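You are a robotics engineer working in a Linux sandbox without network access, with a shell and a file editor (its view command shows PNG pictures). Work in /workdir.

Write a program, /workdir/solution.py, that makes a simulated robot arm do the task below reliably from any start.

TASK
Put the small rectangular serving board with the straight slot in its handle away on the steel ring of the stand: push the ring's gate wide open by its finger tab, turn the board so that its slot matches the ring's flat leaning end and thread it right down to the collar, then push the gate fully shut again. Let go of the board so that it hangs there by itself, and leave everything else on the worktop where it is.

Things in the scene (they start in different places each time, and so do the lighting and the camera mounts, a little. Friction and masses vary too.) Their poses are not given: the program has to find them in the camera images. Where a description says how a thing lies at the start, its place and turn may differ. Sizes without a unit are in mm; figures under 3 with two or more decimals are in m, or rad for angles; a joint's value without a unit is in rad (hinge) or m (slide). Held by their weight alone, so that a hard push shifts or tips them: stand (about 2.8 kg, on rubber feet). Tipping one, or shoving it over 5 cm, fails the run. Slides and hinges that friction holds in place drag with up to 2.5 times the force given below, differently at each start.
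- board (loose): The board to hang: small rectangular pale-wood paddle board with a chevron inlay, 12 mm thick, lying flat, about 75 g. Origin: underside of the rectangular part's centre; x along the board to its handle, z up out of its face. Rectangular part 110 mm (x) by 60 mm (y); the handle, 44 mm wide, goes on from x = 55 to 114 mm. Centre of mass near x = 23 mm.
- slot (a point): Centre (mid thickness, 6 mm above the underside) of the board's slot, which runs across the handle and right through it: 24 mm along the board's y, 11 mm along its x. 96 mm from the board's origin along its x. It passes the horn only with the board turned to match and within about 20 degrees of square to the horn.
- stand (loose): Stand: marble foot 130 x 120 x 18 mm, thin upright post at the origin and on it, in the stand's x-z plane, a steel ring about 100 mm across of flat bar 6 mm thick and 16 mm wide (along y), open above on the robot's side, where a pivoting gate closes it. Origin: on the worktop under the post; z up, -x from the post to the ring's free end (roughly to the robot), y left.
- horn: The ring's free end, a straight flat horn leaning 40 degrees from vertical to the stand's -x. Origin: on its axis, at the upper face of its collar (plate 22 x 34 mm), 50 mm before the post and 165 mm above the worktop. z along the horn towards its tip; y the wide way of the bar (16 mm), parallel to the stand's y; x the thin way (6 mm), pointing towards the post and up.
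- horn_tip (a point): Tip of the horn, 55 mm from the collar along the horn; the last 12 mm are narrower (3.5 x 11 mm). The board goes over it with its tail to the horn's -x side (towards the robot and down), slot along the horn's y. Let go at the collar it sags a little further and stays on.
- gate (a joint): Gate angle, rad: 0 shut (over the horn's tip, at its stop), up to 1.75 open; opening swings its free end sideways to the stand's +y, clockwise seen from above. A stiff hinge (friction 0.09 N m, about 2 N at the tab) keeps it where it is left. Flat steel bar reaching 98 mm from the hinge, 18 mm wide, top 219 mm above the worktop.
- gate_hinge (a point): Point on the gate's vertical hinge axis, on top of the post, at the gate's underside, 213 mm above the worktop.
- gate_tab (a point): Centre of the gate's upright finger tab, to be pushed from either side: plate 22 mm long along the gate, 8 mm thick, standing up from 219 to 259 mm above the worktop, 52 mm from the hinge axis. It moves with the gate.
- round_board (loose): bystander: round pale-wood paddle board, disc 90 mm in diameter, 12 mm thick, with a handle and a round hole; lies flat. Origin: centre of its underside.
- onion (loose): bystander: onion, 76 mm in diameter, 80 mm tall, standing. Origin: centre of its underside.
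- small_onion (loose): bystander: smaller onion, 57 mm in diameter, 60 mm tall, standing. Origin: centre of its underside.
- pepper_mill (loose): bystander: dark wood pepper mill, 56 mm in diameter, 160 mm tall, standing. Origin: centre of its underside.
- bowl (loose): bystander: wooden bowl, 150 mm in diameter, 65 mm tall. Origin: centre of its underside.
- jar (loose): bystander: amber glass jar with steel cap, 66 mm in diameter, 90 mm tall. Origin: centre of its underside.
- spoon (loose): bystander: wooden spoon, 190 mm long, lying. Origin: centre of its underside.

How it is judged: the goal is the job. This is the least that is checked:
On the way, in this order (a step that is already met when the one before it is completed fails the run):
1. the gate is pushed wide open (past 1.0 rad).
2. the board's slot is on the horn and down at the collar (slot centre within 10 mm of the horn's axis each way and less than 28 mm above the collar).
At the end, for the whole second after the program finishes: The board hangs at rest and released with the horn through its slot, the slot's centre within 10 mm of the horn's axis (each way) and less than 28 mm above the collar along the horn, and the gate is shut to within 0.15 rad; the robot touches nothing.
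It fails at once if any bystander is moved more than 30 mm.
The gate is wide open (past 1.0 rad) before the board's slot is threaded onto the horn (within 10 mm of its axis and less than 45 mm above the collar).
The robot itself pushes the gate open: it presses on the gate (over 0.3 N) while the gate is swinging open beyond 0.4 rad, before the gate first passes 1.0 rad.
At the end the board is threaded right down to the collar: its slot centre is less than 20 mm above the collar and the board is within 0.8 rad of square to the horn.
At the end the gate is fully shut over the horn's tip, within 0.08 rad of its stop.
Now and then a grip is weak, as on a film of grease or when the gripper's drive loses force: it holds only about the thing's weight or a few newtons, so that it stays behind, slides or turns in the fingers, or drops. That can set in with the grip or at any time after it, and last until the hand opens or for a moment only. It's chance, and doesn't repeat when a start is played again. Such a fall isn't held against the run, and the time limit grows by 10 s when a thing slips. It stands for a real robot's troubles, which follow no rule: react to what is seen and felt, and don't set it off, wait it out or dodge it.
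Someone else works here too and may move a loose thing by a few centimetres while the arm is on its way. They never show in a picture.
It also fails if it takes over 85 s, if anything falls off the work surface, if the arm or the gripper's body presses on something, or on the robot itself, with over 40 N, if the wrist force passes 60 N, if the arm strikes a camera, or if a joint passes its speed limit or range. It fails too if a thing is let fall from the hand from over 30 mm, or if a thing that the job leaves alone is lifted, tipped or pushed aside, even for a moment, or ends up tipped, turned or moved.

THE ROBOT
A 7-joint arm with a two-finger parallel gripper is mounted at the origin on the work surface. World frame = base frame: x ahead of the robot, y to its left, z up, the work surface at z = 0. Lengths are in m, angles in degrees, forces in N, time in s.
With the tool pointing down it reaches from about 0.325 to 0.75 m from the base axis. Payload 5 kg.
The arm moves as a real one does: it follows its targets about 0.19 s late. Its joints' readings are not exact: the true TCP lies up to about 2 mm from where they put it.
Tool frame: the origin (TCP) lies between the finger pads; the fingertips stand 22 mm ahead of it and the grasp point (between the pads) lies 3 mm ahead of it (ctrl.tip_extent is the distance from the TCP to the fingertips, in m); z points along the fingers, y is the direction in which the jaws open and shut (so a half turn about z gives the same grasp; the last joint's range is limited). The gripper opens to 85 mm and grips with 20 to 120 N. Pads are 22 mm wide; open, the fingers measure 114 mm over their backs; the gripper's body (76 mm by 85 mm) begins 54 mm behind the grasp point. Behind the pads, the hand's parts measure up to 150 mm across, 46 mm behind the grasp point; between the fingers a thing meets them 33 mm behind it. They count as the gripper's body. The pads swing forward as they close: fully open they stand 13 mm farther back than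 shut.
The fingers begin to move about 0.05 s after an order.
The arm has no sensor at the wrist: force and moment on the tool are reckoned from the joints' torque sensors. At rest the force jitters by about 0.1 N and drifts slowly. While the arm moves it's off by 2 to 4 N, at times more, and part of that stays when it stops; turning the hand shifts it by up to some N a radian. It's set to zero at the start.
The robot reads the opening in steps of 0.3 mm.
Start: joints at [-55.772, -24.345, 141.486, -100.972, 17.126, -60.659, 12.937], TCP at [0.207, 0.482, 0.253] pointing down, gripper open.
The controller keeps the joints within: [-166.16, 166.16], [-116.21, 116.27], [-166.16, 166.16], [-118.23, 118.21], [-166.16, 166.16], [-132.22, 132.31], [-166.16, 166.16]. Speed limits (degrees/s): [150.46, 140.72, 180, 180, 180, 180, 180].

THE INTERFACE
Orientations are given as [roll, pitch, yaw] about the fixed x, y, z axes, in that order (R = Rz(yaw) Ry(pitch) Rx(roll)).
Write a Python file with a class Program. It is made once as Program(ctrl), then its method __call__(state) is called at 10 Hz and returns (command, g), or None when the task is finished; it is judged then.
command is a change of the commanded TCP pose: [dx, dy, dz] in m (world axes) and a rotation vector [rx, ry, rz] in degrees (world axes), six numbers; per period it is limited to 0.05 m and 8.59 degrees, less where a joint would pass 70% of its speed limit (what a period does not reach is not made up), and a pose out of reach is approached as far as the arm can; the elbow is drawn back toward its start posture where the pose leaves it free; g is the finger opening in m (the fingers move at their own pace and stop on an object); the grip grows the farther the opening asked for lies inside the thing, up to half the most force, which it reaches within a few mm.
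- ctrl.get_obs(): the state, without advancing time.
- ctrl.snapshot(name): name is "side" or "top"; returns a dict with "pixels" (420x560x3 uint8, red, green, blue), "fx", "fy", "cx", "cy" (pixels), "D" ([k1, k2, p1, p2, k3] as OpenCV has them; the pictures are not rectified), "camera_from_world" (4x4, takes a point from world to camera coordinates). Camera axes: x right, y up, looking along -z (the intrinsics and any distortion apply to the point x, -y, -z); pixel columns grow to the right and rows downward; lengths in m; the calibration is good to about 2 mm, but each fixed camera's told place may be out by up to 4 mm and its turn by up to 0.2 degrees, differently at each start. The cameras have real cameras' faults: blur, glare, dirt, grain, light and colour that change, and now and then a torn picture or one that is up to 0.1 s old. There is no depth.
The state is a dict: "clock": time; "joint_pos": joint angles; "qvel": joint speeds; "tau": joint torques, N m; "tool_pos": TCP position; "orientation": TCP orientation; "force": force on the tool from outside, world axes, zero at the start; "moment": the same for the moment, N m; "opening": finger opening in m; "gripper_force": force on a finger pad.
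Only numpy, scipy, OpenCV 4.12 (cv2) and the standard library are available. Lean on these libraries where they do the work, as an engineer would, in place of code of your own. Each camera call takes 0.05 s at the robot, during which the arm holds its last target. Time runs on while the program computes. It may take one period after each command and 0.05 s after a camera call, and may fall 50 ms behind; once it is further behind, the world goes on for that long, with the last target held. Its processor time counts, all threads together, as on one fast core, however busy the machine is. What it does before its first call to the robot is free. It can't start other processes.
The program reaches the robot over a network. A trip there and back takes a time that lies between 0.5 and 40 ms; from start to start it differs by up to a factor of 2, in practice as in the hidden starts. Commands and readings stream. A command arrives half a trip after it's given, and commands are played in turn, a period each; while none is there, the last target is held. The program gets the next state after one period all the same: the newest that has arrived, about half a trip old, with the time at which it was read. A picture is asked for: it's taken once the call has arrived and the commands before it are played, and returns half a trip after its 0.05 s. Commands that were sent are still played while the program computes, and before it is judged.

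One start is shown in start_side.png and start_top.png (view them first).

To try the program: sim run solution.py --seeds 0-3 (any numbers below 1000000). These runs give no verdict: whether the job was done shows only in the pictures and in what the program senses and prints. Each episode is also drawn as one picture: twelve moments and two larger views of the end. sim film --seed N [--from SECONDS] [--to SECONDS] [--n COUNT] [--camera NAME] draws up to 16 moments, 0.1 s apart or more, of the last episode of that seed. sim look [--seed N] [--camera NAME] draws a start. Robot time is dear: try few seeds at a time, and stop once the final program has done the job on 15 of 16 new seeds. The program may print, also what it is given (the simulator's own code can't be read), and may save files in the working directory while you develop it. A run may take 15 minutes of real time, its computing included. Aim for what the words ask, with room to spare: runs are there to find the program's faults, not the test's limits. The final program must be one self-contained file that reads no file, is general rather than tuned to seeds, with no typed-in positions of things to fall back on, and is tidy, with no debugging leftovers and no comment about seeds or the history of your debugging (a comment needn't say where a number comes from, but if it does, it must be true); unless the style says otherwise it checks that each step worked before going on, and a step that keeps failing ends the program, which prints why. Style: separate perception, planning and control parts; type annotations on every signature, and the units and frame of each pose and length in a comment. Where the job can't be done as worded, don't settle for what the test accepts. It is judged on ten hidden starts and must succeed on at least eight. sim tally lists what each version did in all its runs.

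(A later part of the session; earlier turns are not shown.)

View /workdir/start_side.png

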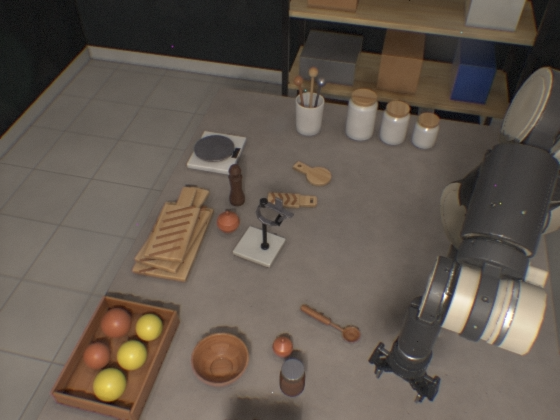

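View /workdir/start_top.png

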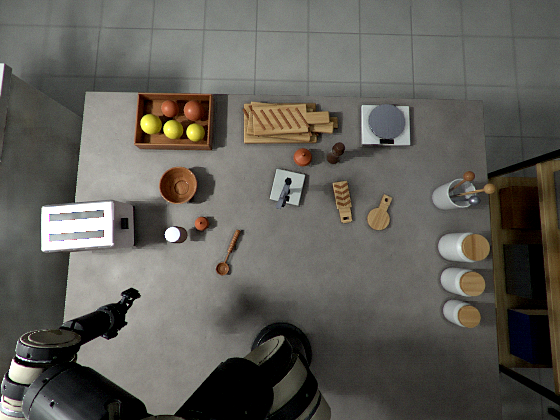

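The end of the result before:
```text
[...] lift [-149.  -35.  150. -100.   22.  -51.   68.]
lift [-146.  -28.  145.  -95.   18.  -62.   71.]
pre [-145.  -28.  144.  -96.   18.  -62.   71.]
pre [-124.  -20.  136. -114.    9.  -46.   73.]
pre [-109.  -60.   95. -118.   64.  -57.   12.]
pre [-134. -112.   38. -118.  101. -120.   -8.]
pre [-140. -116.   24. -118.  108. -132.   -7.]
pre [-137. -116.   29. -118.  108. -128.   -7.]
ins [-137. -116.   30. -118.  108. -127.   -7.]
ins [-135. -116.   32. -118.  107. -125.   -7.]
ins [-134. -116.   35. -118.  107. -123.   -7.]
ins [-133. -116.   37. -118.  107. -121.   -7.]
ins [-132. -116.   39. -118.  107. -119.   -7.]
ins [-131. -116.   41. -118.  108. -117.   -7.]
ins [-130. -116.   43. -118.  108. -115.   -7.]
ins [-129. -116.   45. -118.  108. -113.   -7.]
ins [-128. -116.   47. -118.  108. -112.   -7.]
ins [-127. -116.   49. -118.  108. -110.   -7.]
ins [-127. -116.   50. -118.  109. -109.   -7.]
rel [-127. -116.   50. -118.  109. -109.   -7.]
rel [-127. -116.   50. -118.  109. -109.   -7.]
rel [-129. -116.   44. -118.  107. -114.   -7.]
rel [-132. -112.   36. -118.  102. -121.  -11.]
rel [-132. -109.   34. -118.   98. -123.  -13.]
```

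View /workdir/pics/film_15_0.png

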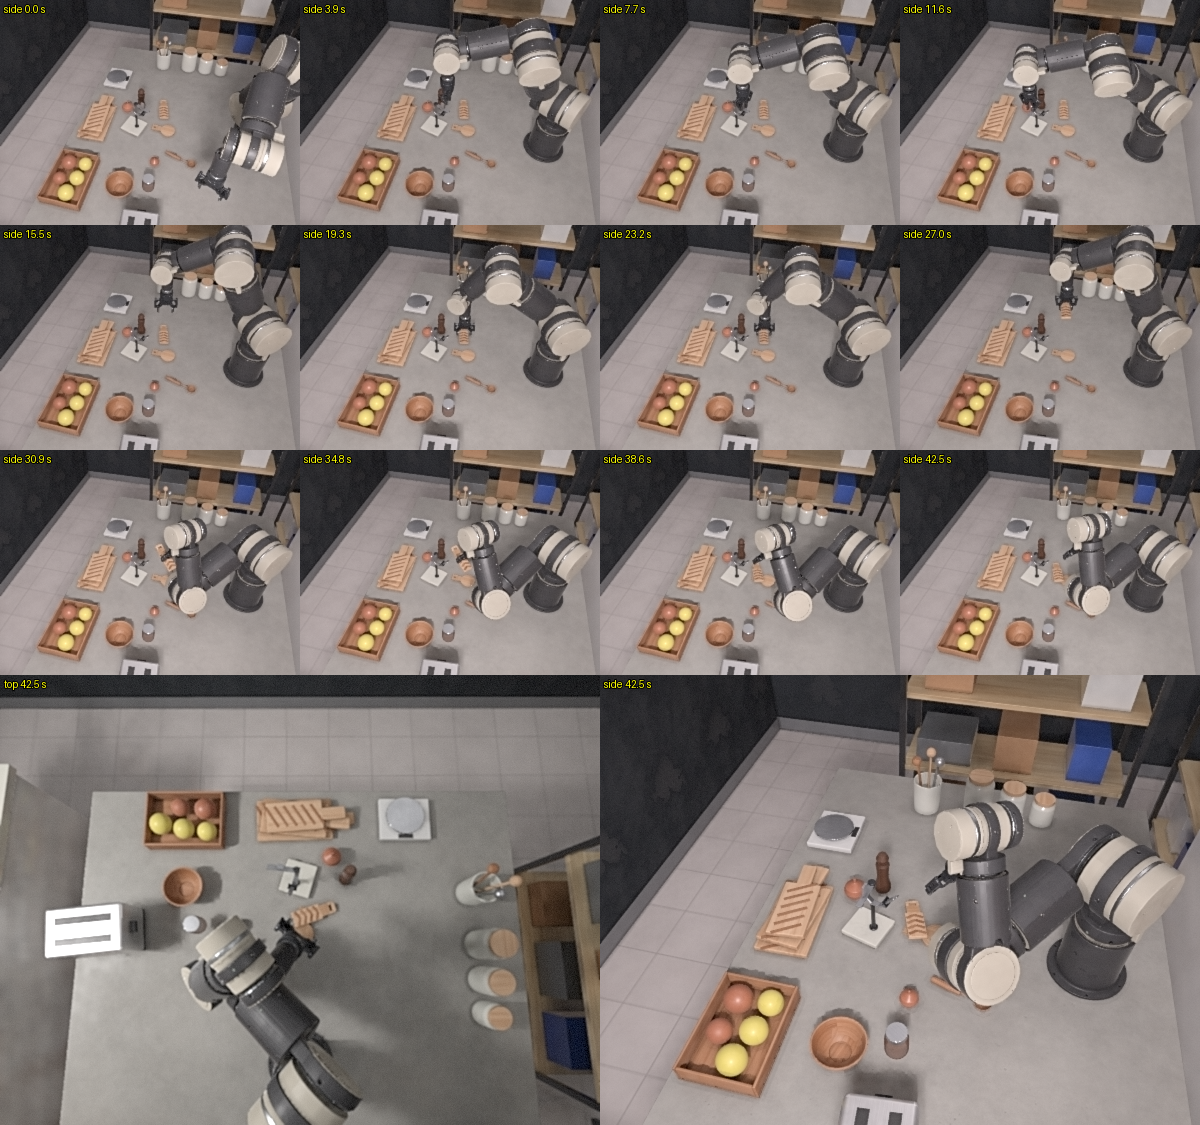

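```bash
cd /workdir/dev; export OMP_NUM_THREADS=1; cat > kin2.py <<'E'
import pickle,numpy as np
from fit import pose,HORN,Rot
OFF=np.array([[0,0,.3626],[0,0,0],[0,.1105,.4212],[0,0,0],[0,-.0956,.3402],[0,0,0],[0,-.0692,.351]])
AX=np.array([[0,0,1],[0,1,0],[0,0,1],[0,-1,0],[0,0,1],[0,-1,0],[0,0,1.]])
Q0=np.radians([-55.772,-24.345,141.486,-100.972,17.126,-60.659,12.937]);LIM=np.radians([166.16,116.2,166.16,118.2,166.16,132.2,166.16])
import cv2
def fk(q):
    R=np.eye(3);p=np.zeros(3);P=[];A=[]
    for i in range(7):
        p=p+R@OFF[i];P.append(p);A.append(R@AX[i]);R=R@cv2.Rodrigues(AX[i]*q[i])[0]
    T=np.eye(4);T[:3,:3]=R*[-1,-1,1];T[:3,3]=p;P=np.array(P);A=np.array(A)
    return T,np.vstack([np.cross(A,p-P).T,A.T]),P
def ik(T,q,n=40):
    for _ in range(n):
        F,J,_=fk(q);e=np.r_[T[:3,3]-F[:3,3],cv2.Rodrigues(T[:3,:3]@F[:3,:3].T)[0].ravel()]
        Ji=J.T@np.linalg.inv(J@J.T+1e-5*np.eye(6));d=Ji@e+.4*(np.eye(7)-Ji@J)@(Q0-q);q=q+d*min(1,.3/np.abs(d).max())
    return q,np.linalg.norm(e)
DOWN=pose(rv=(np.pi,0,0))
if __name__=='__main__':
  log,pics=pickle.load(open('ex0.pkl','rb'))
  for k in('overgate','atgate','opened','hover','low','grasp','lift'):
    q=np.radians(pics[k]['st']['joint_pos']);T,J,_=fk(q);print(k,np.round(T[:3,3]-pics[k]['st']['tool_pos'],4),np.round(np.degrees(ik(T,q)[0]-q),1))
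  np.set_printoptions(linewidth=200,suppress=True)
  def hand(gx,b): return pose((gx,0,.002+.011*np.sin(b)))@pose(rv=(0,b,0))@pose((0,0,.0174))@DOWN
  for x,y,a in[(.48,0,0),(.508,.012,-14),(.49,.19,3),(.58,.067,-7),(.655,.02,-16),(.62,.2,-14),(.69,.2,10)]:
    S=pose((x,y,0),(0,0,np.radians(a)));print(x,y,a)
    for b,gx in[(0,.04),(10,.035),(20,.025),(25,.023),(30,.015),(35,.005),(40,-.005),(45,-.015)]:
      o=[]
      for h in(.07,.03,0):
        q,e=ik(S@HORN@pose((-.096,0,h))@hand(gx,np.radians(b)),np.radians([-128,-36,139,-76,23,-76,27]));o.append(np.round(np.degrees(q)).astype(int))
      print('  ',b,*o,round(e,3))
  for x,y in[(.45,-.08),(.5,-.2),(.56,-.29)]:
   for b in(0,15,25,35):
    print(x,y,b,end=': ')
    for a in range(-180,180,30):
      q,e=ik(pose((x,y,0),(0,0,np.radians(a)))@hand(.015,np.radians(b)),np.radians([-150,-45,155,-100,23,-40,-a]));q=np.degrees(q);print('%d(%d,%d,%d,%d)%s'%(a,q[0],q[2],q[3],q[6],'!'*int(e>1e-3)),end=' ')
    print()
E
python3 kin2.py
```

```text
overgate [-0.      0.0001 -0.0001] [ 1.8 -2.5 -5.6  0.3  4.2 -0.8 -3.5]
atgate [-0.      0.0001 -0.0001] [ 3.3 -4.  -9.1  0.4  7.4 -1.4 -6.3]
opened [-0.      0.0001 -0.0002] [  3.6  -6.6 -17.9   1.1  15.   -2.6  -8.4]
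hover [-0.      0.0001 -0.0001] [  9.2 -12.  -23.    2.3  24.9  -7.3 -23.1]
low [-0.      0.0001 -0.0001] [  8.8 -10.7 -21.1   2.5  27.3  -8.8 -24.3]
grasp [-0.      0.0001 -0.0001] [  8.1 -10.  -19.6   2.5  26.8  -8.9 -23.5]
lift [-0.      0.0001 -0.0001] [  7.1 -11.3 -20.7   1.8  17.3  -4.1 -17. ]
0.48 0 0
   0 [ -18  -13   69 -176   49   25    3] [ -21    2   74 -175   59   39   -8] [ -26   12   79 -173   62   47  -14] 0.0
   10 [ -30  -19   50 -159   37   -6  -14] [ -45  -13   93 -171   42   15    8] [ -61   -6  116 -168   69   21  -14] 0.0
   20 [ -51  -23   66 -153   43  -23  -21] [ -55  -16   84 -157   38   -9   -6] [ -71  -14  116 -162   41    3    6] 0.0
   25 [ -57  -24   72 -149   40  -29  -18] [ -63  -17   90 -153   37  -17   -6] [ -75  -15  114 -156   34   -7    7] 0.0
   30 [ -62  -23   78 -147   38  -33  -14] [ -69  -17   96 -150   34  -22   -2] [ -82  -15  119 -152   31  -14   10] 0.0
   35 [ -66  -22   85 -146   35  -37   -9] [ -75  -16  104 -148   30  -26    3] [ -90  -16  128 -149   29  -20   12] 0.0
   40 [ -71  -20   92 -144   32  -40   -4] [ -82  -14  115 -146   26  -30   10] [-100  -19  137 -144   31  -26   10] 0.0
   45 [ -76  -17  101 -143   28  -42    2] [ -95  -15  129 -143   27  -34   12] [-108  -24  142 -138   34  -32    5] 0.0
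0.508 0.012 -14
   0 [ -45  -31  123 -167   86   14    9] [ -66  -24  161 -166  101   30   12] [ -82  -29  180 -163   97   37   20] 0.0
   10 [ -48  -33   99 -159   52   -6   19] [ -62  -30  122 -160   62    5   18] [ -74  -29  140 -159   67   12   17] 0.0
   20 [ -55  -31   91 -150   44  -22   14] [ -66  -27  110 -152   45  -11   19] [ -78  -28  126 -151   49   -5   19] 0.0
   25 [ -60  -29   91 -146   41  -28   13] [ -70  -26  109 -148   40  -19   19] [ -81  -27  124 -147   43  -13   20] 0.0
   30 [ -64  -27   94 -143   38  -33   14] [ -75  -24  112 -144   37  -24   20] [ -87  -26  126 -143   39  -19   20] 0.0
   35 [ -69  -25   98 -141   36  -37   16] [ -81  -23  117 -141   35  -29   21] [ -93  -26  131 -139   38  -25   20] 0.0
   40 [ -74  -22  105 -139   34  -40   19] [ -89  -23  125 -138   35  -34   22] [-100  -28  135 -135   39  -31   18] 0.0
   45 [ -81  -19  114 -137   32  -43   22] [ -98  -25  132 -134   37  -39   19] [-107  -30  139 -130   41  -37   15] 0.0
0.49 0.19 3
   0 [ -32  -38  124 -162   77    9   19] [ -47  -34  149 -162   84   22   20] [ -59  -36  163 -159   83   29   24] 0.0
   10 [ -34  -37  103 -155   53   -9   20] [ -46  -34  122 -155   59    2   21] [ -57  -34  136 -154   62    8   20] 0.0
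   20 [ -41  -34   97 -147   46  -23   16] [ -51  -31  114 -148   47  -14   20] [ -61  -31  126 -147   48   -8   21] 0.0
   25 [ -45  -32   97 -143   43  -30   15] [ -56  -29  113 -144   42  -21   20] [ -65  -30  125 -142   43  -16   21] 0.0
   30 [ -49  -30   99 -140   40  -35   16] [ -60  -28  116 -140   39  -26   21] [ -70  -29  128 -139   40  -22   22] 0.0
   35 [ -54  -27  104 -138   38  -38   18] [ -66  -26  121 -137   37  -31   23] [ -76  -29  132 -135   39  -27   22] 0.0
   40 [ -60  -24  110 -135   36  -42   21] [ -74  -26  127 -134   36  -36   23] [ -83  -30  136 -131   39  -33   20] 0.0
   45 [ -67  -22  119 -133   34  -45   24] [ -81  -27  134 -129   37  -41   21] [ -89  -32  140 -126   40  -39   18] 0.0
0.58 0.067 -7
   0 [ -58  -33  126 -159   63   15   17] [ -74  -33  146 -157   67   24   19] [ -84  -37  156 -154   65   29   21] 0.0
   10 [ -60  -31  107 -151   44   -5   18] [ -73  -32  125 -149   48    3   18] [ -83  -33  137 -147   50    7   18] 0.0
   20 [ -66  -28  104 -142   36  -20   17] [ -79  -29  121 -141   38  -13   19] [ -88  -32  132 -139   40  -10   18] 0.0
   25 [ -70  -26  106 -138   33  -27   18] [ -83  -28  122 -137   34  -21   20] [ -92  -31  132 -134   37  -18   18] 0.0
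   30 [ -75  -24  110 -135   30  -33   20] [ -89  -27  126 -133   33  -27   20] [ -97  -31  134 -130   36  -25   18] 0.0
   35 [ -82  -23  117 -132   29  -37   22] [ -95  -28  131 -128   33  -33   19] [-102  -33  137 -125   36  -31   16] 0.0
   40 [ -90  -23  124 -128   29  -42   22] [-101  -30  135 -124   34  -39   17] [-107  -35  140 -120   37  -38   14] 0.0
   45 [ -97  -26  131 -123   32  -48   19] [-107  -33  138 -119   36  -45   15] [-112  -38  142 -115   38  -44   12] 0.0
0.655 0.02 -16
   0 [ -77  -42  124 -145   52    5   23] [ -86  -44  134 -142   53   11   23] [ -93  -46  141 -139   53   15   23] 0.0
   10 [ -80  -38  116 -137   40  -11   23] [ -90  -40  127 -135   43   -6   22] [ -96  -42  134 -132   44   -3   22] 0.0
   20 [ -86  -33  117 -130   33  -24   25] [ -96  -37  127 -127   36  -20   23] [-103  -40  133 -124   38  -18   22] 0.0
   25 [ -91  -31  120 -125   30  -31   26] [-101  -36  129 -122   34  -28   23] [-107  -39  135 -119   36  -26   21] 0.0
   30 [ -97  -31  124 -121   30  -37   26] [-106  -36  132 -117   33  -34   22] [-111  -40  137 -114   36  -33   20] 0.0
   35 [-103  -32  129 -117   31  -43   24] [-111  -37  135 -113   34  -41   21] [-116  -41  139 -110   36  -39   19] 0.0
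   40 [-108  -34  132 -112   33  -49   22] [-115  -39  137 -108   36  -47   19] [-120  -43  141 -105   37  -46   17] 0.0
   45 [-114  -36  136 -107   35  -55   20] [-120  -42  140 -103   37  -53   18] [-124  -46  142 -100   38  -52   16] 0.0
0.62 0.2 -14
   0 [ -59  -61  116 -132   50  -16   40] [ -65  -62  122 -130   53  -10   38] [ -70  -63  127 -128   55   -7   37] 0.0
   10 [ -64  -51  114 -127   42  -24   40] [ -71  -53  121 -125   45  -20   38] [ -75  -55  125 -124   46  -17   37] 0.0
   20 [ -70  -44  117 -121   37  -33   40] [ -77  -46  123 -120   39  -29   38] [ -83  -48  128 -118   40  -27   37] 0.0
   25 [ -75  -41  119 -118   35  -38   40] [ -82  -44  126 -116   37  -35   38] [ -87  -46  130 -114   38  -32   36] 0.0
   30 [ -80  -38  123 -114   34  -43   40] [ -87  -42  129 -112   36  -40   37] [ -92  -45  133 -110   38  -38   35] 0.0
   35 [ -85  -38  127 -111   35  -47   39] [ -92  -42  132 -108   37  -45   36] [ -96  -45  136 -106   38  -43   34] 0.0
   40 [ -90  -38  131 -107   36  -52   37] [ -97  -42  136 -104   38  -50   34] [-101  -46  139 -102   39  -48   32] 0.0
   45 [ -96  -39  135 -103   38  -57   35] [-102  -44  138 -100   40  -55   33] [-106  -47  141  -97   41  -54   31] 0.0
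0.69 0.2 10
   0 [ -79  -31  132 -142   41   13   11] [ -90  -36  143 -138   40   17   13] [ -96  -40  149 -134   39   19   14] 0.0
   10 [ -82  -30  126 -133   32   -7   12] [ -92  -34  137 -129   33   -3   12] [ -98  -38  143 -125   34   -1   12] 0.0
   20 [ -89  -29  129 -123   26  -23   14] [ -98  -34  138 -119   29  -21   12] [-103  -38  142 -115   31  -19   11] 0.0
   25 [ -94  -30  132 -117   26  -32   14] [-102  -35  139 -113   29  -29   11] [-106  -39  143 -109   30  -28   10] 0.0
   30 [ -99  -32  135 -111   26  -39   13] [-105  -37  141 -107   29  -37   10] [-110  -41  144 -104   31  -36    9] 0.0
   35 [-103  -34  138 -106   28  -46   11] [-109  -40  142 -102   30  -44    9] [-113  -44  145  -98   31  -44    9] 0.0
   40 [-107  -37  140 -101   29  -53   10] [-112  -43  144  -96   31  -51    9] [-116  -47  146  -93   32  -51    8] 0.0
   45 [-111  -40  142  -96   30  -59    9] [-116  -46  145  -91   32  -58    8] [-118  -50  147  -87   32  -58    8] 0.0
0.45 -0.08 0: -180(-129,126,-118,122) -150(-131,130,-117,95) -120(-133,134,-116,69) -90(-135,139,-115,46) -60(-137,145,-115,25) -30(-139,153,-115,7) 0(-142,160,-116,-9) 30(-144,167,-119,-25) 60(-147,174,-121,-42) 90(-150,179,-124,-61) 120(-154,184,-126,-81) 150(-157,188,-127,-105) 
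0.45 -0.08 15: -180(-132,132,-133,87) -150(-141,135,-127,61) -120(-148,140,-118,46) -90(-151,143,-108,34) -60(-151,147,-101,20) -30(-148,150,-97,6) 0(-144,153,-97,-9) 30(-138,158,-104,-24) 60(-133,163,-115,-35) 90(-128,166,-129,-41) 120(-118,157,-145,-57) 150(-118,158,-153,-95) 
0.45 -0.08 25: -180(-170,208,-134,135) -150(-191,202,-121,66) -120(-158,142,-117,32) -90(-161,146,-102,28) -60(-159,148,-90,20) -30(-154,150,-83,7) 0(-147,153,-84,-7) 30(-138,156,-92,-21) 60(-129,160,-108,-32) 90(-119,162,-129,-33) 120(-104,155,-148,-57) 150(-110,170,-160,-99) 
0.45 -0.08 35: -180(-180,228,-142,146) -150(-216,228,-122,81) -120(-168,145,-115,22) -90(-170,149,-95,25) -60(-167,151,-78,20) -30(-160,152,-68,10) 0(-151,153,-69,-4) 30(-138,154,-80,-19) 60(-126,158,-100,-29) 90(-112,160,-125,-27) 120(-94,156,-149,-52) 150(-103,189,-163,-97) 
0.5 -0.2 0: -180(-146,126,-103,122) -150(-148,130,-102,95) -120(-150,134,-101,69) -90(-152,139,-100,45) -60(-154,144,-99,22) -30(-156,151,-99,1) 0(-158,158,-100,-19) 30(-160,164,-102,-40) 60(-163,171,-104,-60) 90(-167,177,-107,-82) 120(-170,182,-108,-106) 150(-174,186,-109,-132) 
0.5 -0.2 15: -180(-149,132,-117,93) -150(-158,136,-109,70) -120(-164,140,-99,53) -90(-166,143,-89,38) -60(-166,146,-81,22) -30(-163,149,-78,3) 0(-159,152,-81,-15) 30(-153,156,-89,-33) 60(-149,161,-102,-48) 90(-147,166,-118,-57) 120(-142,158,-134,-62) 150(-141,151,-140,-99) 
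0.5 -0.2 25: -180(-187,191,-117,94) -150(-166,139,-113,51) -120(-173,143,-96,44) -90(-175,146,-80,35) -60(-174,149,-66,23) -30(-169,151,-60,7) 0(-161,152,-65,-11) 30(-152,154,-79,-29) 60(-143,158,-98,-42) 90(-136,159,-121,-44) 120(-125,148,-140,-69) 150(-132,152,-149,-110) 
0.5 -0.2 35: -180(-201,215,-126,125) -150(-175,141,-115,35) -120(-182,147,-92,37) -90(-184,150,-70,35) -60(-182,152,-49,28) -30(-176,154,-38,14) 0(-165,153,-45,-6) 30(-152,153,-66,-26) 60(-139,155,-93,-38) 90(-127,155,-122,-35) 120(-114,148,-144,-67) 150(-126,164,-155,-109) 
0.56 -0.29 0: -180(-159,128,-83,130) -150(-161,131,-82,102) -120(-163,135,-81,76) -90(-164,139,-80,50) -60(-166,144,-79,25) -30(-167,150,-79,1) 0(-169,155,-79,-23) 30(-170,161,-81,-47) 60(-173,167,-83,-71) 90(-175,173,-85,-96) 120(-179,178,-87,-121) 150(-182,182,-87,-148) 
0.56 -0.29 15: -180(-161,132,-99,105) -150(-169,137,-90,82) -120(-175,141,-77,63) -90(-178,145,-64,47) -60(-179,149,-54,28) -30(-176,151,-50,7) 0(-171,152,-55,-15) 30(-165,155,-68,-38) 60(-161,160,-83,-58) 90(-161,166,-99,-73) 120(-164,170,-112,-87) 150(-173,175,-117,-105) 
0.56 -0.29 25: -180(-165,137,-107,80) -150(-176,141,-92,66) -120(-183,145,-73,57) -90(-187,150,-51,47) -60(-189,156,-29,36) -30(-186,161,-15,19) 0(-176,154,-30,-8) 30(-164,153,-55,-34) 60(-155,156,-81,-51) 90(-150,159,-105,-59) 120(-142,146,-127,-68) 150(-147,144,-133,-108) 
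0.56 -0.29 35: -180(-209,203,-103,84) -150(-184,144,-94,52) -120(-191,149,-68,52) -90(-196,156,-35,52) -60(-196,178,-7,44)! -30(-185,180,3,17)! 0(-180,167,3,-3)! 30(-165,152,-37,-30) 60(-151,153,-76,-46) 90(-141,154,-109,-47) 120(-130,140,-132,-72) 150(-141,146,-141,-113)
```

```bash
cd /workdir/dev; export OMP_NUM_THREADS=1; cat > kin3.py <<'E'
from kin2 import *
np.set_printoptions(linewidth=200,suppress=True,precision=3)
log,pics=pickle.load(open('ex0.pkl','rb'))
Q=np.radians([l[1]['joint_pos'] for l in log]);t=np.array([l[1]['clock'] for l in log])
A=[];b=[];k=[]
for i in range(2,len(Q)-2):
    if log[i][0]=='pre':break
    if t[i+2]-t[i-2]>.45:continue
    n=np.linalg.svd(fk(Q[i])[1])[2][-1];n*=np.sign(n[2]);A.append(n*(Q0-Q[i]));b.append(n@(Q[i+2]-Q[i-2])/4);k.append((i,n))
A=np.array(A);b=np.array(b);w=np.linalg.lstsq(A,b,rcond=None)[0];print(w,np.std(b),np.std(A@w-b))
for j in range(0,len(b),6):
    i,n=k[j];P=fk(Q[i])[2];print(log[i][0],np.round(np.degrees(Q[i])),n,np.degrees(b[j]).round(2),np.degrees(A[j]@w).round(2),P[3],P[2])
for l in log:
    if l[0]=='pre':q=np.radians(l[1]['joint_pos']);T,J,P=fk(q);print(np.round(l[1]['joint_pos']),(T-l[2])[:3,3],T[:3,3],T[:3,2],P[2])
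E
python3 kin3.py
```

```text
[ 0.001  0.075  0.053 -0.06   0.042  0.05   0.001] 0.006095878792763192 0.0005087513629472328
togate [ -56.  -24.  141. -101.   17.  -61.   13.] [-0.337  0.244  0.662 -0.012 -0.414  0.028  0.466] 0.0 -0.0 [-0.006  0.205  0.747] [-0.006  0.205  0.747]
togate [-53. -19. 138. -96.  14. -70.  16.] [-0.369  0.231  0.711 -0.    -0.354  0.006  0.424] 0.01 0.0 [0.003 0.179 0.76 ] [0.003 0.179 0.76 ]
togate [ -52.  -15.  134. -101.   12.  -69.   19.] [-0.374  0.243  0.713 -0.01  -0.328 -0.005  0.431] 0.06 0.05 [0.02  0.155 0.769] [0.02  0.155 0.769]
togate [ -53.   -8.  125. -107.    7.  -68.   26.] [-0.338  0.291  0.694 -0.041 -0.321 -0.032  0.463] 0.13 0.12 [0.053 0.114 0.779] [0.053 0.114 0.779]
togate [ -72.  -12.  124. -106.   10.  -68.   25.] [-0.224  0.364  0.617 -0.065 -0.402 -0.013  0.521] 0.06 0.12 [0.078 0.115 0.775] [0.078 0.115 0.775]
togate [-100.  -23.  130.  -96.   18.  -70.   22.] [-0.235  0.33   0.637 -0.049 -0.435  0.051  0.486] 0.35 0.36 [0.137 0.143 0.75 ] [0.137 0.143 0.75 ]
togate [-120.  -33.  135.  -83.   23.  -74.   24.] [-0.227  0.301  0.655 -0.037 -0.475  0.081  0.442] 0.51 0.51 [0.209 0.141 0.718] [0.209 0.141 0.718]
togate [-128.  -36.  138.  -76.   24.  -76.   27.] [-0.231  0.278  0.67  -0.027 -0.49   0.08   0.417] 0.51 0.49 [0.238 0.128 0.704] [0.238 0.128 0.704]
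down [-129.  -36.  142.  -79.   22.  -72.   28.] [-0.26   0.257  0.667 -0.017 -0.488  0.067  0.422] 0.32 0.3 [0.242 0.123 0.703] [0.242 0.123 0.703]
down [-130.  -37.  144.  -82.   23.  -67.   28.] [-0.269  0.248  0.651 -0.016 -0.5    0.07   0.434] 0.24 0.23 [0.249 0.126 0.697] [0.249 0.126 0.697]
open [-129.  -39.  143.  -81.   24.  -68.   39.] [-0.251  0.258  0.644 -0.023 -0.51   0.082  0.434] 0.34 0.35 [0.252 0.136 0.691] [0.252 0.136 0.691]
open [-128.  -42.  140.  -78.   27.  -70.   55.] [-0.219  0.275  0.636 -0.033 -0.528  0.104  0.426] 0.58 0.57 [0.26  0.153 0.677] [0.26  0.153 0.677]
open [-128.  -45.  139.  -74.   29.  -72.   72.] [-0.195  0.281  0.636 -0.038 -0.543  0.118  0.41 ] 0.74 0.74 [0.271 0.163 0.662] [0.271 0.163 0.662]
open [-130.  -48.  139.  -69.   30.  -74.   89.] [-0.177  0.279  0.641 -0.041 -0.558  0.124  0.39 ] 0.84 0.85 [0.285 0.167 0.646] [0.285 0.167 0.646]
open [-132.  -50.  139.  -64.   31.  -76.  107.] [-0.162  0.271  0.648 -0.042 -0.573  0.124  0.367] 0.9 0.92 [0.3   0.166 0.631] [0.3   0.166 0.631]
open [-135.  -53.  140.  -59.   32.  -78.  123.] [-0.151  0.26   0.657 -0.043 -0.586  0.118  0.345] 0.91 0.93 [0.315 0.159 0.618] [0.315 0.159 0.618]
back [-136.  -51.  143.  -59.   29.  -78.  124.] [-0.176  0.244  0.665 -0.032 -0.579  0.094  0.35 ] 0.72 0.66 [0.312 0.15  0.626] [0.312 0.15  0.626]
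back [-136.  -49.  146.  -61.   25.  -76.  119.] [-0.205  0.228  0.671 -0.019 -0.566  0.073  0.361] 0.4 0.4 [0.304 0.144 0.639] [0.304 0.144 0.639]
back [-137.  -47.  147.  -55.   24.  -84.  121.] [-0.201  0.214  0.701 -0.013 -0.556  0.051  0.333] 0.29 0.28 [0.299 0.13  0.651] [0.299 0.13  0.651]
toboard [-137.  -42.  148.  -61.   21.  -82.  117.] [-0.243  0.207  0.705  0.    -0.523  0.036  0.355] 0.09 0.09 [0.284 0.111 0.673] [0.284 0.111 0.673]
toboard [-141.  -31.  150.  -80.   16.  -73.   98.] [-0.345  0.187  0.708  0.023 -0.435  0.01   0.394] -0.27 -0.26 [0.24  0.054 0.722] [0.24  0.054 0.722]
toboard [-147.  -25.  150.  -91.   13.  -67.   80.] [-0.409  0.16   0.717  0.037 -0.373 -0.01   0.391] -0.42 -0.45 [0.209 0.003 0.745] [0.209 0.003 0.745]
toboard [-149.  -27.  150.  -95.   15.  -62.   74.] [-0.385  0.18   0.687  0.022 -0.409  0.003  0.424] -0.41 -0.39 [0.22  0.004 0.739] [0.22  0.004 0.739]
toboard [-153.  -37.  155. -101.   20.  -46.   70.] [-0.304  0.193  0.565 -0.019 -0.535  0.052  0.512] -0.28 -0.25 [0.278 0.019 0.697] [0.278 0.019 0.697]
toboard [-155.  -43.  158. -102.   24.  -40.   67.] [-0.263  0.184  0.5   -0.038 -0.586  0.082  0.543] -0.2 -0.15 [0.307 0.023 0.67 ] [0.307 0.023 0.67 ]
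toboard [-156.  -48.  160. -102.   26.  -35.   65.] [-0.235  0.173  0.453 -0.051 -0.617  0.102  0.562] -0.15 -0.09 [0.329 0.025 0.647] [0.329 0.025 0.647]
toboard [-157.  -50.  161. -102.   27.  -33.   64.] [-0.223  0.167  0.433 -0.056 -0.629  0.11   0.569] -0.07 -0.06 [0.34  0.026 0.634] [0.34  0.026 0.634]
touch [-157.  -50.  161. -102.   27.  -33.   64.] [-0.222  0.167  0.433 -0.056 -0.63   0.111  0.569] -0.05 -0.05 [0.34  0.026 0.634] [0.34  0.026 0.634]
touch [-157.  -50.  161. -102.   28.  -33.   64.] [-0.22   0.167  0.43  -0.057 -0.631  0.112  0.57 ] -0.05 -0.04 [0.341 0.026 0.632] [0.341 0.026 0.632]
touch [-157.  -51.  161. -101.   28.  -33.   64.] [-0.219  0.166  0.428 -0.058 -0.632  0.114  0.57 ] -0.03 -0.03 [0.342 0.027 0.63 ] [0.342 0.027 0.63 ]
touch [-157.  -51.  161. -101.   28.  -32.   64.] [-0.217  0.166  0.425 -0.058 -0.634  0.115  0.571] -0.03 -0.03 [0.344 0.027 0.629] [0.344 0.027 0.629]
touch [-157.  -51.  161. -101.   28.  -32.   64.] [-0.215  0.165  0.423 -0.059 -0.635  0.116  0.572] -0.03 -0.03 [0.345 0.027 0.627] [0.345 0.027 0.627]
grasp [-157.  -51.  161. -101.   28.  -32.   64.] [-0.216  0.165  0.423 -0.059 -0.635  0.116  0.572] 0.0 -0.02 [0.345 0.027 0.627] [0.345 0.027 0.627]
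grasp [-157.  -50.  160. -101.   28.  -33.   64.] [-0.219  0.168  0.431 -0.057 -0.631  0.115  0.569] -0.01 -0.02 [0.341 0.027 0.631] [0.341 0.027 0.631]
grasp [-157.  -50.  160. -101.   28.  -33.   64.] [-0.22   0.169  0.431 -0.057 -0.63   0.115  0.569] 0.0 -0.02 [0.341 0.028 0.632] [0.341 0.028 0.632]
lift [-154.  -44.  156. -102.   26.  -40.   65.] [-0.252  0.195  0.497 -0.042 -0.587  0.098  0.544] -0.01 -0.04 [0.31  0.03  0.667] [0.31  0.03  0.667]
lift [-148.  -31.  147.  -98.   20.  -56.   69.] [-0.315  0.228  0.627 -0.013 -0.475  0.051  0.477] -0.07 -0.08 [0.245 0.024 0.722] [0.245 0.024 0.722]
[-146.  -29.  145.  -95.   18.  -62.   71.] [-0.    -0.001 -0.001] [ 0.523 -0.175  0.249] [-0.002 -0.002 -1.   ] [0.229 0.022 0.732]
[-146.  -28.  145.  -95.   18.  -62.   71.] [ 0.001 -0.005  0.001] [ 0.523 -0.174  0.25 ] [ 0.    -0.001 -1.   ] [0.228 0.021 0.733]
[-146.  -28.  144.  -95.   18.  -62.   71.] [ 0.001 -0.011  0.003] [ 0.523 -0.174  0.25 ] [ 0.001 -0.002 -1.   ] [0.228 0.022 0.733]
[-145.  -28.  144.  -96.   18.  -62.   71.] [ 0.002 -0.018  0.004] [ 0.523 -0.173  0.249] [ 0.004 -0.007 -1.   ] [0.226 0.023 0.734]
[-144.  -27.  144.  -97.   17.  -60.   71.] [ 0.002 -0.025  0.005] [ 0.522 -0.17   0.248] [ 0.012 -0.017 -1.   ] [0.222 0.026 0.736]
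[-142.  -26.  144. -100.   16.  -58.   71.] [ 0.002 -0.03   0.006] [ 0.521 -0.163  0.246] [ 0.025 -0.03  -0.999] [0.215 0.029 0.74 ]
[-139.  -25.  143. -102.   14.  -56.   72.] [ 0.003 -0.034  0.008] [ 0.521 -0.155  0.245] [ 0.044 -0.046 -0.998] [0.205 0.034 0.745]
[-135.  -23.  142. -106.   12.  -53.   73.] [ 0.004 -0.039  0.009] [ 0.52  -0.146  0.243] [ 0.066 -0.065 -0.996] [0.194 0.039 0.751]
[-130.  -21.  140. -110.   10.  -50.   74.] [ 0.004 -0.042  0.011] [ 0.519 -0.135  0.24 ] [ 0.093 -0.086 -0.992] [0.181 0.044 0.756]
[-124.  -20.  136. -114.    9.  -46.   73.] [ 0.005 -0.043  0.011] [ 0.517 -0.12   0.238] [ 0.127 -0.093 -0.988] [0.17  0.055 0.76 ]
[-117.  -21.  129. -117.   13.  -43.   66.] [ 0.003 -0.041  0.011] [ 0.514 -0.103  0.234] [ 0.149 -0.087 -0.985] [0.167 0.084 0.756]
[-112.  -26.  121. -118.   22.  -42.   56.] [-0.    -0.044  0.009] [ 0.509 -0.09   0.228] [ 0.16  -0.096 -0.983] [0.172 0.13  0.741]
[-109.  -34.  115. -118.   32.  -42.   45.] [-0.005 -0.053  0.007] [ 0.503 -0.084  0.222] [ 0.168 -0.124 -0.978] [0.181 0.183 0.713]
[-108.  -42.  109. -118.   44.  -45.   33.] [-0.011 -0.063  0.007] [ 0.495 -0.078  0.218] [ 0.176 -0.15  -0.973] [0.191 0.234 0.676]
[-108.  -51.  102. -118.   55.  -50.   21.] [-0.018 -0.072  0.008] [ 0.487 -0.072  0.215] [ 0.184 -0.169 -0.968] [0.204 0.277 0.63 ]
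[-109.  -60.   95. -118.   64.  -57.   12.] [-0.024 -0.081  0.01 ] [ 0.479 -0.068  0.214] [ 0.192 -0.184 -0.964] [0.221 0.311 0.572]
[-111.  -70.   88. -118.   72.  -66.    4.] [-0.028 -0.091  0.014] [ 0.473 -0.065  0.215] [ 0.204 -0.198 -0.959] [0.244 0.331 0.507]
[-114.  -80.   79. -118.   79.  -77.   -1.] [-0.029 -0.1    0.019] [ 0.471 -0.063  0.217] [ 0.225 -0.209 -0.952] [0.27  0.333 0.436]
[-118.  -90.   70. -118.   86.  -89.   -5.] [-0.028 -0.106  0.025] [ 0.472 -0.058  0.22 ] [ 0.257 -0.22  -0.941] [0.298 0.318 0.365]
[-124.  -99.   59. -118.   92. -101.   -8.] [-0.025 -0.107  0.028] [ 0.474 -0.051  0.222] [ 0.295 -0.232 -0.927] [0.323 0.285 0.298]
[-129. -107.   48. -118.   97. -112.   -9.] [-0.023 -0.105  0.027] [ 0.475 -0.044  0.22 ] [ 0.328 -0.25  -0.911] [0.341 0.243 0.242]
[-134. -112.   38. -118.  101. -120.   -8.] [-0.024 -0.102  0.023] [ 0.473 -0.036  0.214] [ 0.351 -0.262 -0.899] [0.351 0.203 0.205]
[-138. -115.   31. -118.  105. -127.   -7.] [-0.026 -0.096  0.019] [ 0.472 -0.029  0.21 ] [ 0.37  -0.265 -0.891] [0.357 0.175 0.186]
[-140. -116.   27. -118.  107. -130.   -7.] [-0.026 -0.09   0.019] [ 0.471 -0.023  0.21 ] [ 0.385 -0.266 -0.884] [0.36  0.16  0.178]
[-140. -116.   25. -118.  108. -131.   -7.] [-0.026 -0.084  0.021] [ 0.471 -0.017  0.211] [ 0.395 -0.26  -0.881] [0.361 0.157 0.177]
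[-140. -116.   24. -118.  108. -132.   -7.] [-0.026 -0.079  0.022] [ 0.471 -0.012  0.213] [ 0.401 -0.252 -0.88 ] [0.362 0.158 0.178]
[-140. -116.   24. -118.  108. -132.   -7.] [-0.026 -0.077  0.022] [ 0.472 -0.01   0.213] [ 0.404 -0.248 -0.88 ] [0.362 0.158 0.179]
[-140. -116.   24. -118.  108. -132.   -7.] [-0.025 -0.076  0.022] [ 0.472 -0.01   0.213] [ 0.405 -0.248 -0.88 ] [0.362 0.158 0.179]
[-140. -116.   24. -118.  108. -132.   -7.] [-0.029 -0.076  0.027] [ 0.472 -0.01   0.213] [ 0.405 -0.25  -0.88 ] [0.362 0.158 0.178]
[-140. -116.   24. -118.  108. -132.   -7.] [-0.034 -0.076  0.031] [ 0.472 -0.012  0.212] [ 0.403 -0.253 -0.88 ] [0.362 0.156 0.177]
[-140. -116.   25. -118.  108. -131.   -7.] [-0.032 -0.077  0.03 ] [ 0.473 -0.012  0.211] [ 0.401 -0.252 -0.881] [0.361 0.158 0.177]
[-139. -116.   27. -118.  108. -129.   -7.] [-0.028 -0.078  0.028] [ 0.477 -0.014  0.209] [ 0.399 -0.251 -0.882] [0.357 0.166 0.177]
[-138. -116.   29. -118.  108. -128.   -7.] [-0.026 -0.076  0.026] [ 0.479 -0.012  0.207] [ 0.396 -0.247 -0.884] [0.354 0.174 0.177]
[-137. -116.   29. -118.  108. -128.   -7.] [-0.025 -0.075  0.026] [ 0.481 -0.011  0.207] [ 0.398 -0.248 -0.883] [0.352 0.177 0.177]
[-137. -116.   29. -118.  108. -127.   -7.] [-0.024 -0.076  0.026] [ 0.481 -0.012  0.207] [ 0.4   -0.25  -0.882] [0.352 0.177 0.177]
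```

```bash
cd /workdir/dev; export OMP_NUM_THREADS=1; cat > kin4.py <<'E'
from kin2 import *
np.set_printoptions(linewidth=200,suppress=True,precision=3)
W=np.array([0,1,1,1,1,1,0.])
def ik(T,q,n=60):
    for _ in range(n):
        F,J,_=fk(q);e=np.r_[T[:3,3]-F[:3,3],cv2.Rodrigues(T[:3,:3]@F[:3,:3].T)[0].ravel()]
        Ji=J.T@np.linalg.inv(J@J.T+1e-5*np.eye(6));d=Ji@e+.6*(np.eye(7)-Ji@J)@(W*(Q0-q));q=q+d*min(1,.3/np.abs(d).max())
    return q,np.linalg.norm(e)
def swivel(T,q):
    n0=None
    for k in range(200):
        if q[3]>-np.radians(117.5):break
        F,J,P=fk(q);n=np.linalg.svd(J)[2][-1]
        n*=-np.sign(n[2]) if n0 is None else np.sign(n@n0);n0=n
        q=q+.03*n
        for _ in range(2):
            F,J,_=fk(q);q=q+np.linalg.pinv(J)@np.r_[T[:3,3]-F[:3,3],cv2.Rodrigues(T[:3,:3]@F[:3,:3].T)[0].ravel()]
    else: return 'X'
    return '%s z%.2f'%(np.round(np.degrees(q)).astype(int),fk(q)[2][2][2])
def hand(gx,b): return pose((gx,0,.002+.011*np.sin(b)))@pose(rv=(0,b,0))@pose((0,0,.0174))@DOWN
if __name__=='__main__':
  for x,y,a in[(.508,.012,-14),(.49,.19,3),(.58,.067,-7),(.655,.02,-16)]:
    S=pose((x,y,0),(0,0,np.radians(a)));print(x,y,a)
    for phi in(0,12):
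     for b,gx in[(20,.03),(30,.02),(40,0),(50,-.025),(55,-.04)]:
      o=[]
      for h in(.062,0):
        T=S@HORN@pose((0,0,h),(0,np.radians(phi),0))@pose((-.096,0,0))@hand(gx,np.radians(b))
        q,e=ik(T,np.radians([-128,-36,139,-76,23,-76,27]));o+=[int(np.degrees(q[3])),swivel(T,q)]
      print('  ',phi,b,T[:3,3],*o)
  for z in(.02,.1,.2,.3):
    for r in (.325,.36,.4,.44,.48):
      T=pose((r,0,z))@DOWN;q,e=ik(T,np.radians([-128,-36,139,-76,23,-76,27]));print(z,r,int(np.degrees(q[3])),swivel(T,q))
E
python3 kin4.py
```

```text
0.508 0.012 -14
   0 20 [0.401 0.039 0.143] -150 [  70   38  -58 -117   44  -29    0] z0.69 -151 X
   0 30 [0.395 0.04  0.139] -142 [  51   24  -35 -117   14  -35   23] z0.75 -143 X
   0 40 [0.382 0.043 0.128] -137 [  27   19  -11 -117    5  -45   27] z0.76 -135 [-136 -120   42 -117  105 -143  -38] z0.15
   0 50 [0.366 0.047 0.112] -134 [-130 -113   54 -117   87 -139  -50] z0.20 -126 [-118 -102   81 -117   89 -111  -42] z0.28
   0 55 [0.356 0.05  0.103] -129 [-125 -110   65 -117   85 -131  -49] z0.22 -122 [-112  -76  106 -117   77  -82  -30] z0.46
   12 20 [0.398 0.039 0.156] -138 [  42   17  -25 -117    4  -40   30] z0.76 -140 [-145 -119   24 -117  112 -152  -32] z0.16
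   12 30 [0.392 0.041 0.153] -132 [  12   13    5 -117    0  -52   31] z0.77 -131 [-120 -101   70 -117   89 -115  -42] z0.28
   12 40 [0.377 0.045 0.145] -129 [-111  -82   84 -117   73 -102  -36] z0.42 -121 [-109  -53  116 -117   59  -66  -13] z0.62
   12 50 [0.357 0.05  0.134] -120 [-107  -50  115 -117   54  -76  -10] z0.63 -113 [-127  -33  155 -113   34  -58   19] z0.71
   12 55 [0.346 0.052 0.126] -117 [-122  -27  152 -117   35  -65   22] z0.74 -110 [-131  -37  158 -110   35  -62   18] z0.70
0.49 0.19 3
   0 20 [0.38  0.184 0.143] -147 [  87   34  -49 -117   27  -26   20] z0.71 -148 X
   0 30 [0.374 0.184 0.139] -140 [  64   21  -25 -117    5  -35   34] z0.76 -140 [-124 -122   22 -117  119 -151  -20] z0.14
   0 40 [0.361 0.183 0.128] -135 [-111 -112   44 -117   92 -140  -41] z0.21 -131 [-104 -111   61 -117   98 -124  -36] z0.21
   0 50 [0.344 0.182 0.112] -129 [ -98 -100   72 -117   84 -118  -39] z0.29 -122 [ -90  -66  111 -117   72  -71  -21] z0.53
   0 55 [0.333 0.182 0.103] -125 [ -92  -88   88 -117   79 -104  -34] z0.38 -118 [ -98  -41  142 -117   47  -51    9] z0.68
   12 20 [0.377 0.184 0.156] -136 [  53   16  -14 -117   -1  -41   38] z0.77 -137 [-113 -116   41 -117  104 -137  -32] z0.18
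   12 30 [0.37  0.184 0.153] -130 [ -95  -92   70 -117   80 -110  -37] z0.35 -127 [ -89  -77   93 -117   78  -83  -28] z0.46
   12 40 [0.355 0.183 0.145] -124 [ -83  -56  103 -117   60  -76  -12] z0.60 -117 [ -99  -29  148 -117   32  -50   25] z0.73
   12 50 [0.335 0.182 0.134] -116 [-100  -25  150 -116   32  -62   27] z0.74 -109 [-110  -35  156 -109   34  -60   22] z0.71
   12 55 [0.323 0.181 0.126] -113 [-105  -29  153 -113   35  -66   24] z0.73 -106 [-113  -39  159 -106   36  -64   21] z0.69
0.58 0.067 -7
   0 20 [0.471 0.08  0.143] -141 X -139 [-146 -124   10 -117  139 -149   -5] z0.13
   0 30 [0.465 0.081 0.139] -134 [-119 -106   53 -117   96 -122  -40] z0.25 -130 [-111 -100   74 -117   98 -101  -38] z0.29
   0 40 [0.452 0.083 0.128] -127 [-100  -67   95 -117   72  -75  -27] z0.53 -120 [-105  -43  129 -117   49  -44    0] z0.67
   0 50 [0.435 0.085 0.112] -118 [-106  -32  135 -117   36  -53   14] z0.72 -111 [-121  -36  154 -111   30  -48   21] z0.70
   0 55 [0.424 0.086 0.103] -114 [-116  -30  151 -114   30  -55   23] z0.73 -107 [-125  -39  157 -107   31  -53   19] z0.69
   12 20 [0.467 0.081 0.156] -130 [-106  -86   74 -117   84  -96  -37] z0.39 -127 [-100  -66  100 -117   76  -64  -27] z0.53
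   12 30 [0.461 0.082 0.153] -122 [ -94  -37  114 -117   43  -56    3] z0.70 -115 [-113  -29  147 -116   25  -44   25] z0.73
   12 40 [0.446 0.084 0.145] -112 [-113  -24  146 -112   25  -59   26] z0.75 -105 [-123  -35  152 -106   28  -56   21] z0.71
   12 50 [0.426 0.086 0.134] -104 [-122  -32  152 -105   30  -68   22] z0.72 -97 [-130  -41  157  -98   31  -66   19] z0.68
   12 55 [0.414 0.087 0.126] -101 [-126  -36  155 -102   32  -72   20] z0.70 -94 [-133  -44  159  -94   32  -71   18] z0.66
0.655 0.02 -16
   0 20 [0.549 0.05  0.143] -130 [-105  -86   79 -117   90  -80  -27] z0.39 -125 [-102  -57  114 -117   72  -37  -13] z0.59
   0 30 [0.543 0.052 0.139] -121 [ -99  -38  120 -117   40  -41   15] z0.70 -115 [-115  -35  145 -115   22  -31   33] z0.71
   0 40 [0.531 0.056 0.128] -111 [-115  -28  145 -112   22  -47   34] z0.73 -104 [-125  -38  152 -105   25  -44   29] z0.70
   0 50 [0.514 0.06  0.112] -102 [-126  -34  152 -102   27  -57   29] z0.71 -95 [-133  -43  156  -95   28  -55   26] z0.67
   0 55 [0.504 0.063 0.103] -98 [-130  -38  155  -98   29  -62   27] z0.70 -90 [-136  -46  159  -91   29  -61   25] z0.66
   12 20 [0.546 0.051 0.156] -118 [-102  -26  131 -117   21  -41   34] z0.74 -111 [-116  -33  145 -112   21  -37   33] z0.72
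   12 30 [0.54  0.053 0.153] -105 [-118  -28  145 -106   21  -54   33] z0.73 -99 [-127  -37  151 -100   24  -51   29] z0.70
   12 40 [0.525 0.057 0.145] -95 [-128  -34  151  -96   26  -65   29] z0.71 -89 [-135  -42  155  -89   27  -63   26] z0.67
   12 50 [0.506 0.063 0.134] -87 [-135  -40  156  -88   30  -75   26] z0.68 -80 [-141  -49  159  -80   30  -74   25] z0.64
   12 55 [0.494 0.066 0.126] -84 [-138  -44  158  -84   32  -79   25] z0.67 -76 [-143  -52  161  -76   32  -79   24] z0.62
0.02 0.325 -142 X
0.02 0.36 -136 X
0.02 0.4 -129 X
0.02 0.44 -122 [-120 -108   90 -117  106  -98  -56] z0.23
0.02 0.48 -115 [-133  -45  161 -116   33  -24    2] z0.66
0.1 0.325 -146 X
0.1 0.36 -139 X
0.1 0.4 -132 [-139 -123   48 -117  109 -139  -55] z0.14
0.1 0.44 -124 [-115  -74  105 -117   82  -70  -49] z0.48
0.1 0.48 -116 [-127  -36  152 -117   29  -35    6] z0.71
0.2 0.325 -137 [  25   15  -17 -117    6  -48    4] z0.77
0.2 0.36 -133 [   8   13    1 -117    0  -49    9] z0.77
0.2 0.4 -129 [-116  -79   81 -117   76  -93  -54] z0.44
0.2 0.44 -123 [-106  -39  112 -117   46  -55  -18] z0.69
0.2 0.48 -114 [-118  -23  141 -114   19  -49   13] z0.75
0.3 0.325 -127 [ -37   96  193 -117   33 -155  173] z0.32
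0.3 0.36 -123 [ -41   95  187 -117   17 -157  155] z0.33
0.3 0.4 -119 [ -45   92  178 -117   -4 -155  131] z0.35
0.3 0.44 -114 [-118    2  156 -114   -1  -67   38] z0.78
0.3 0.48 -107 [-111   -8  138 -108    6  -66   25] z0.78
```

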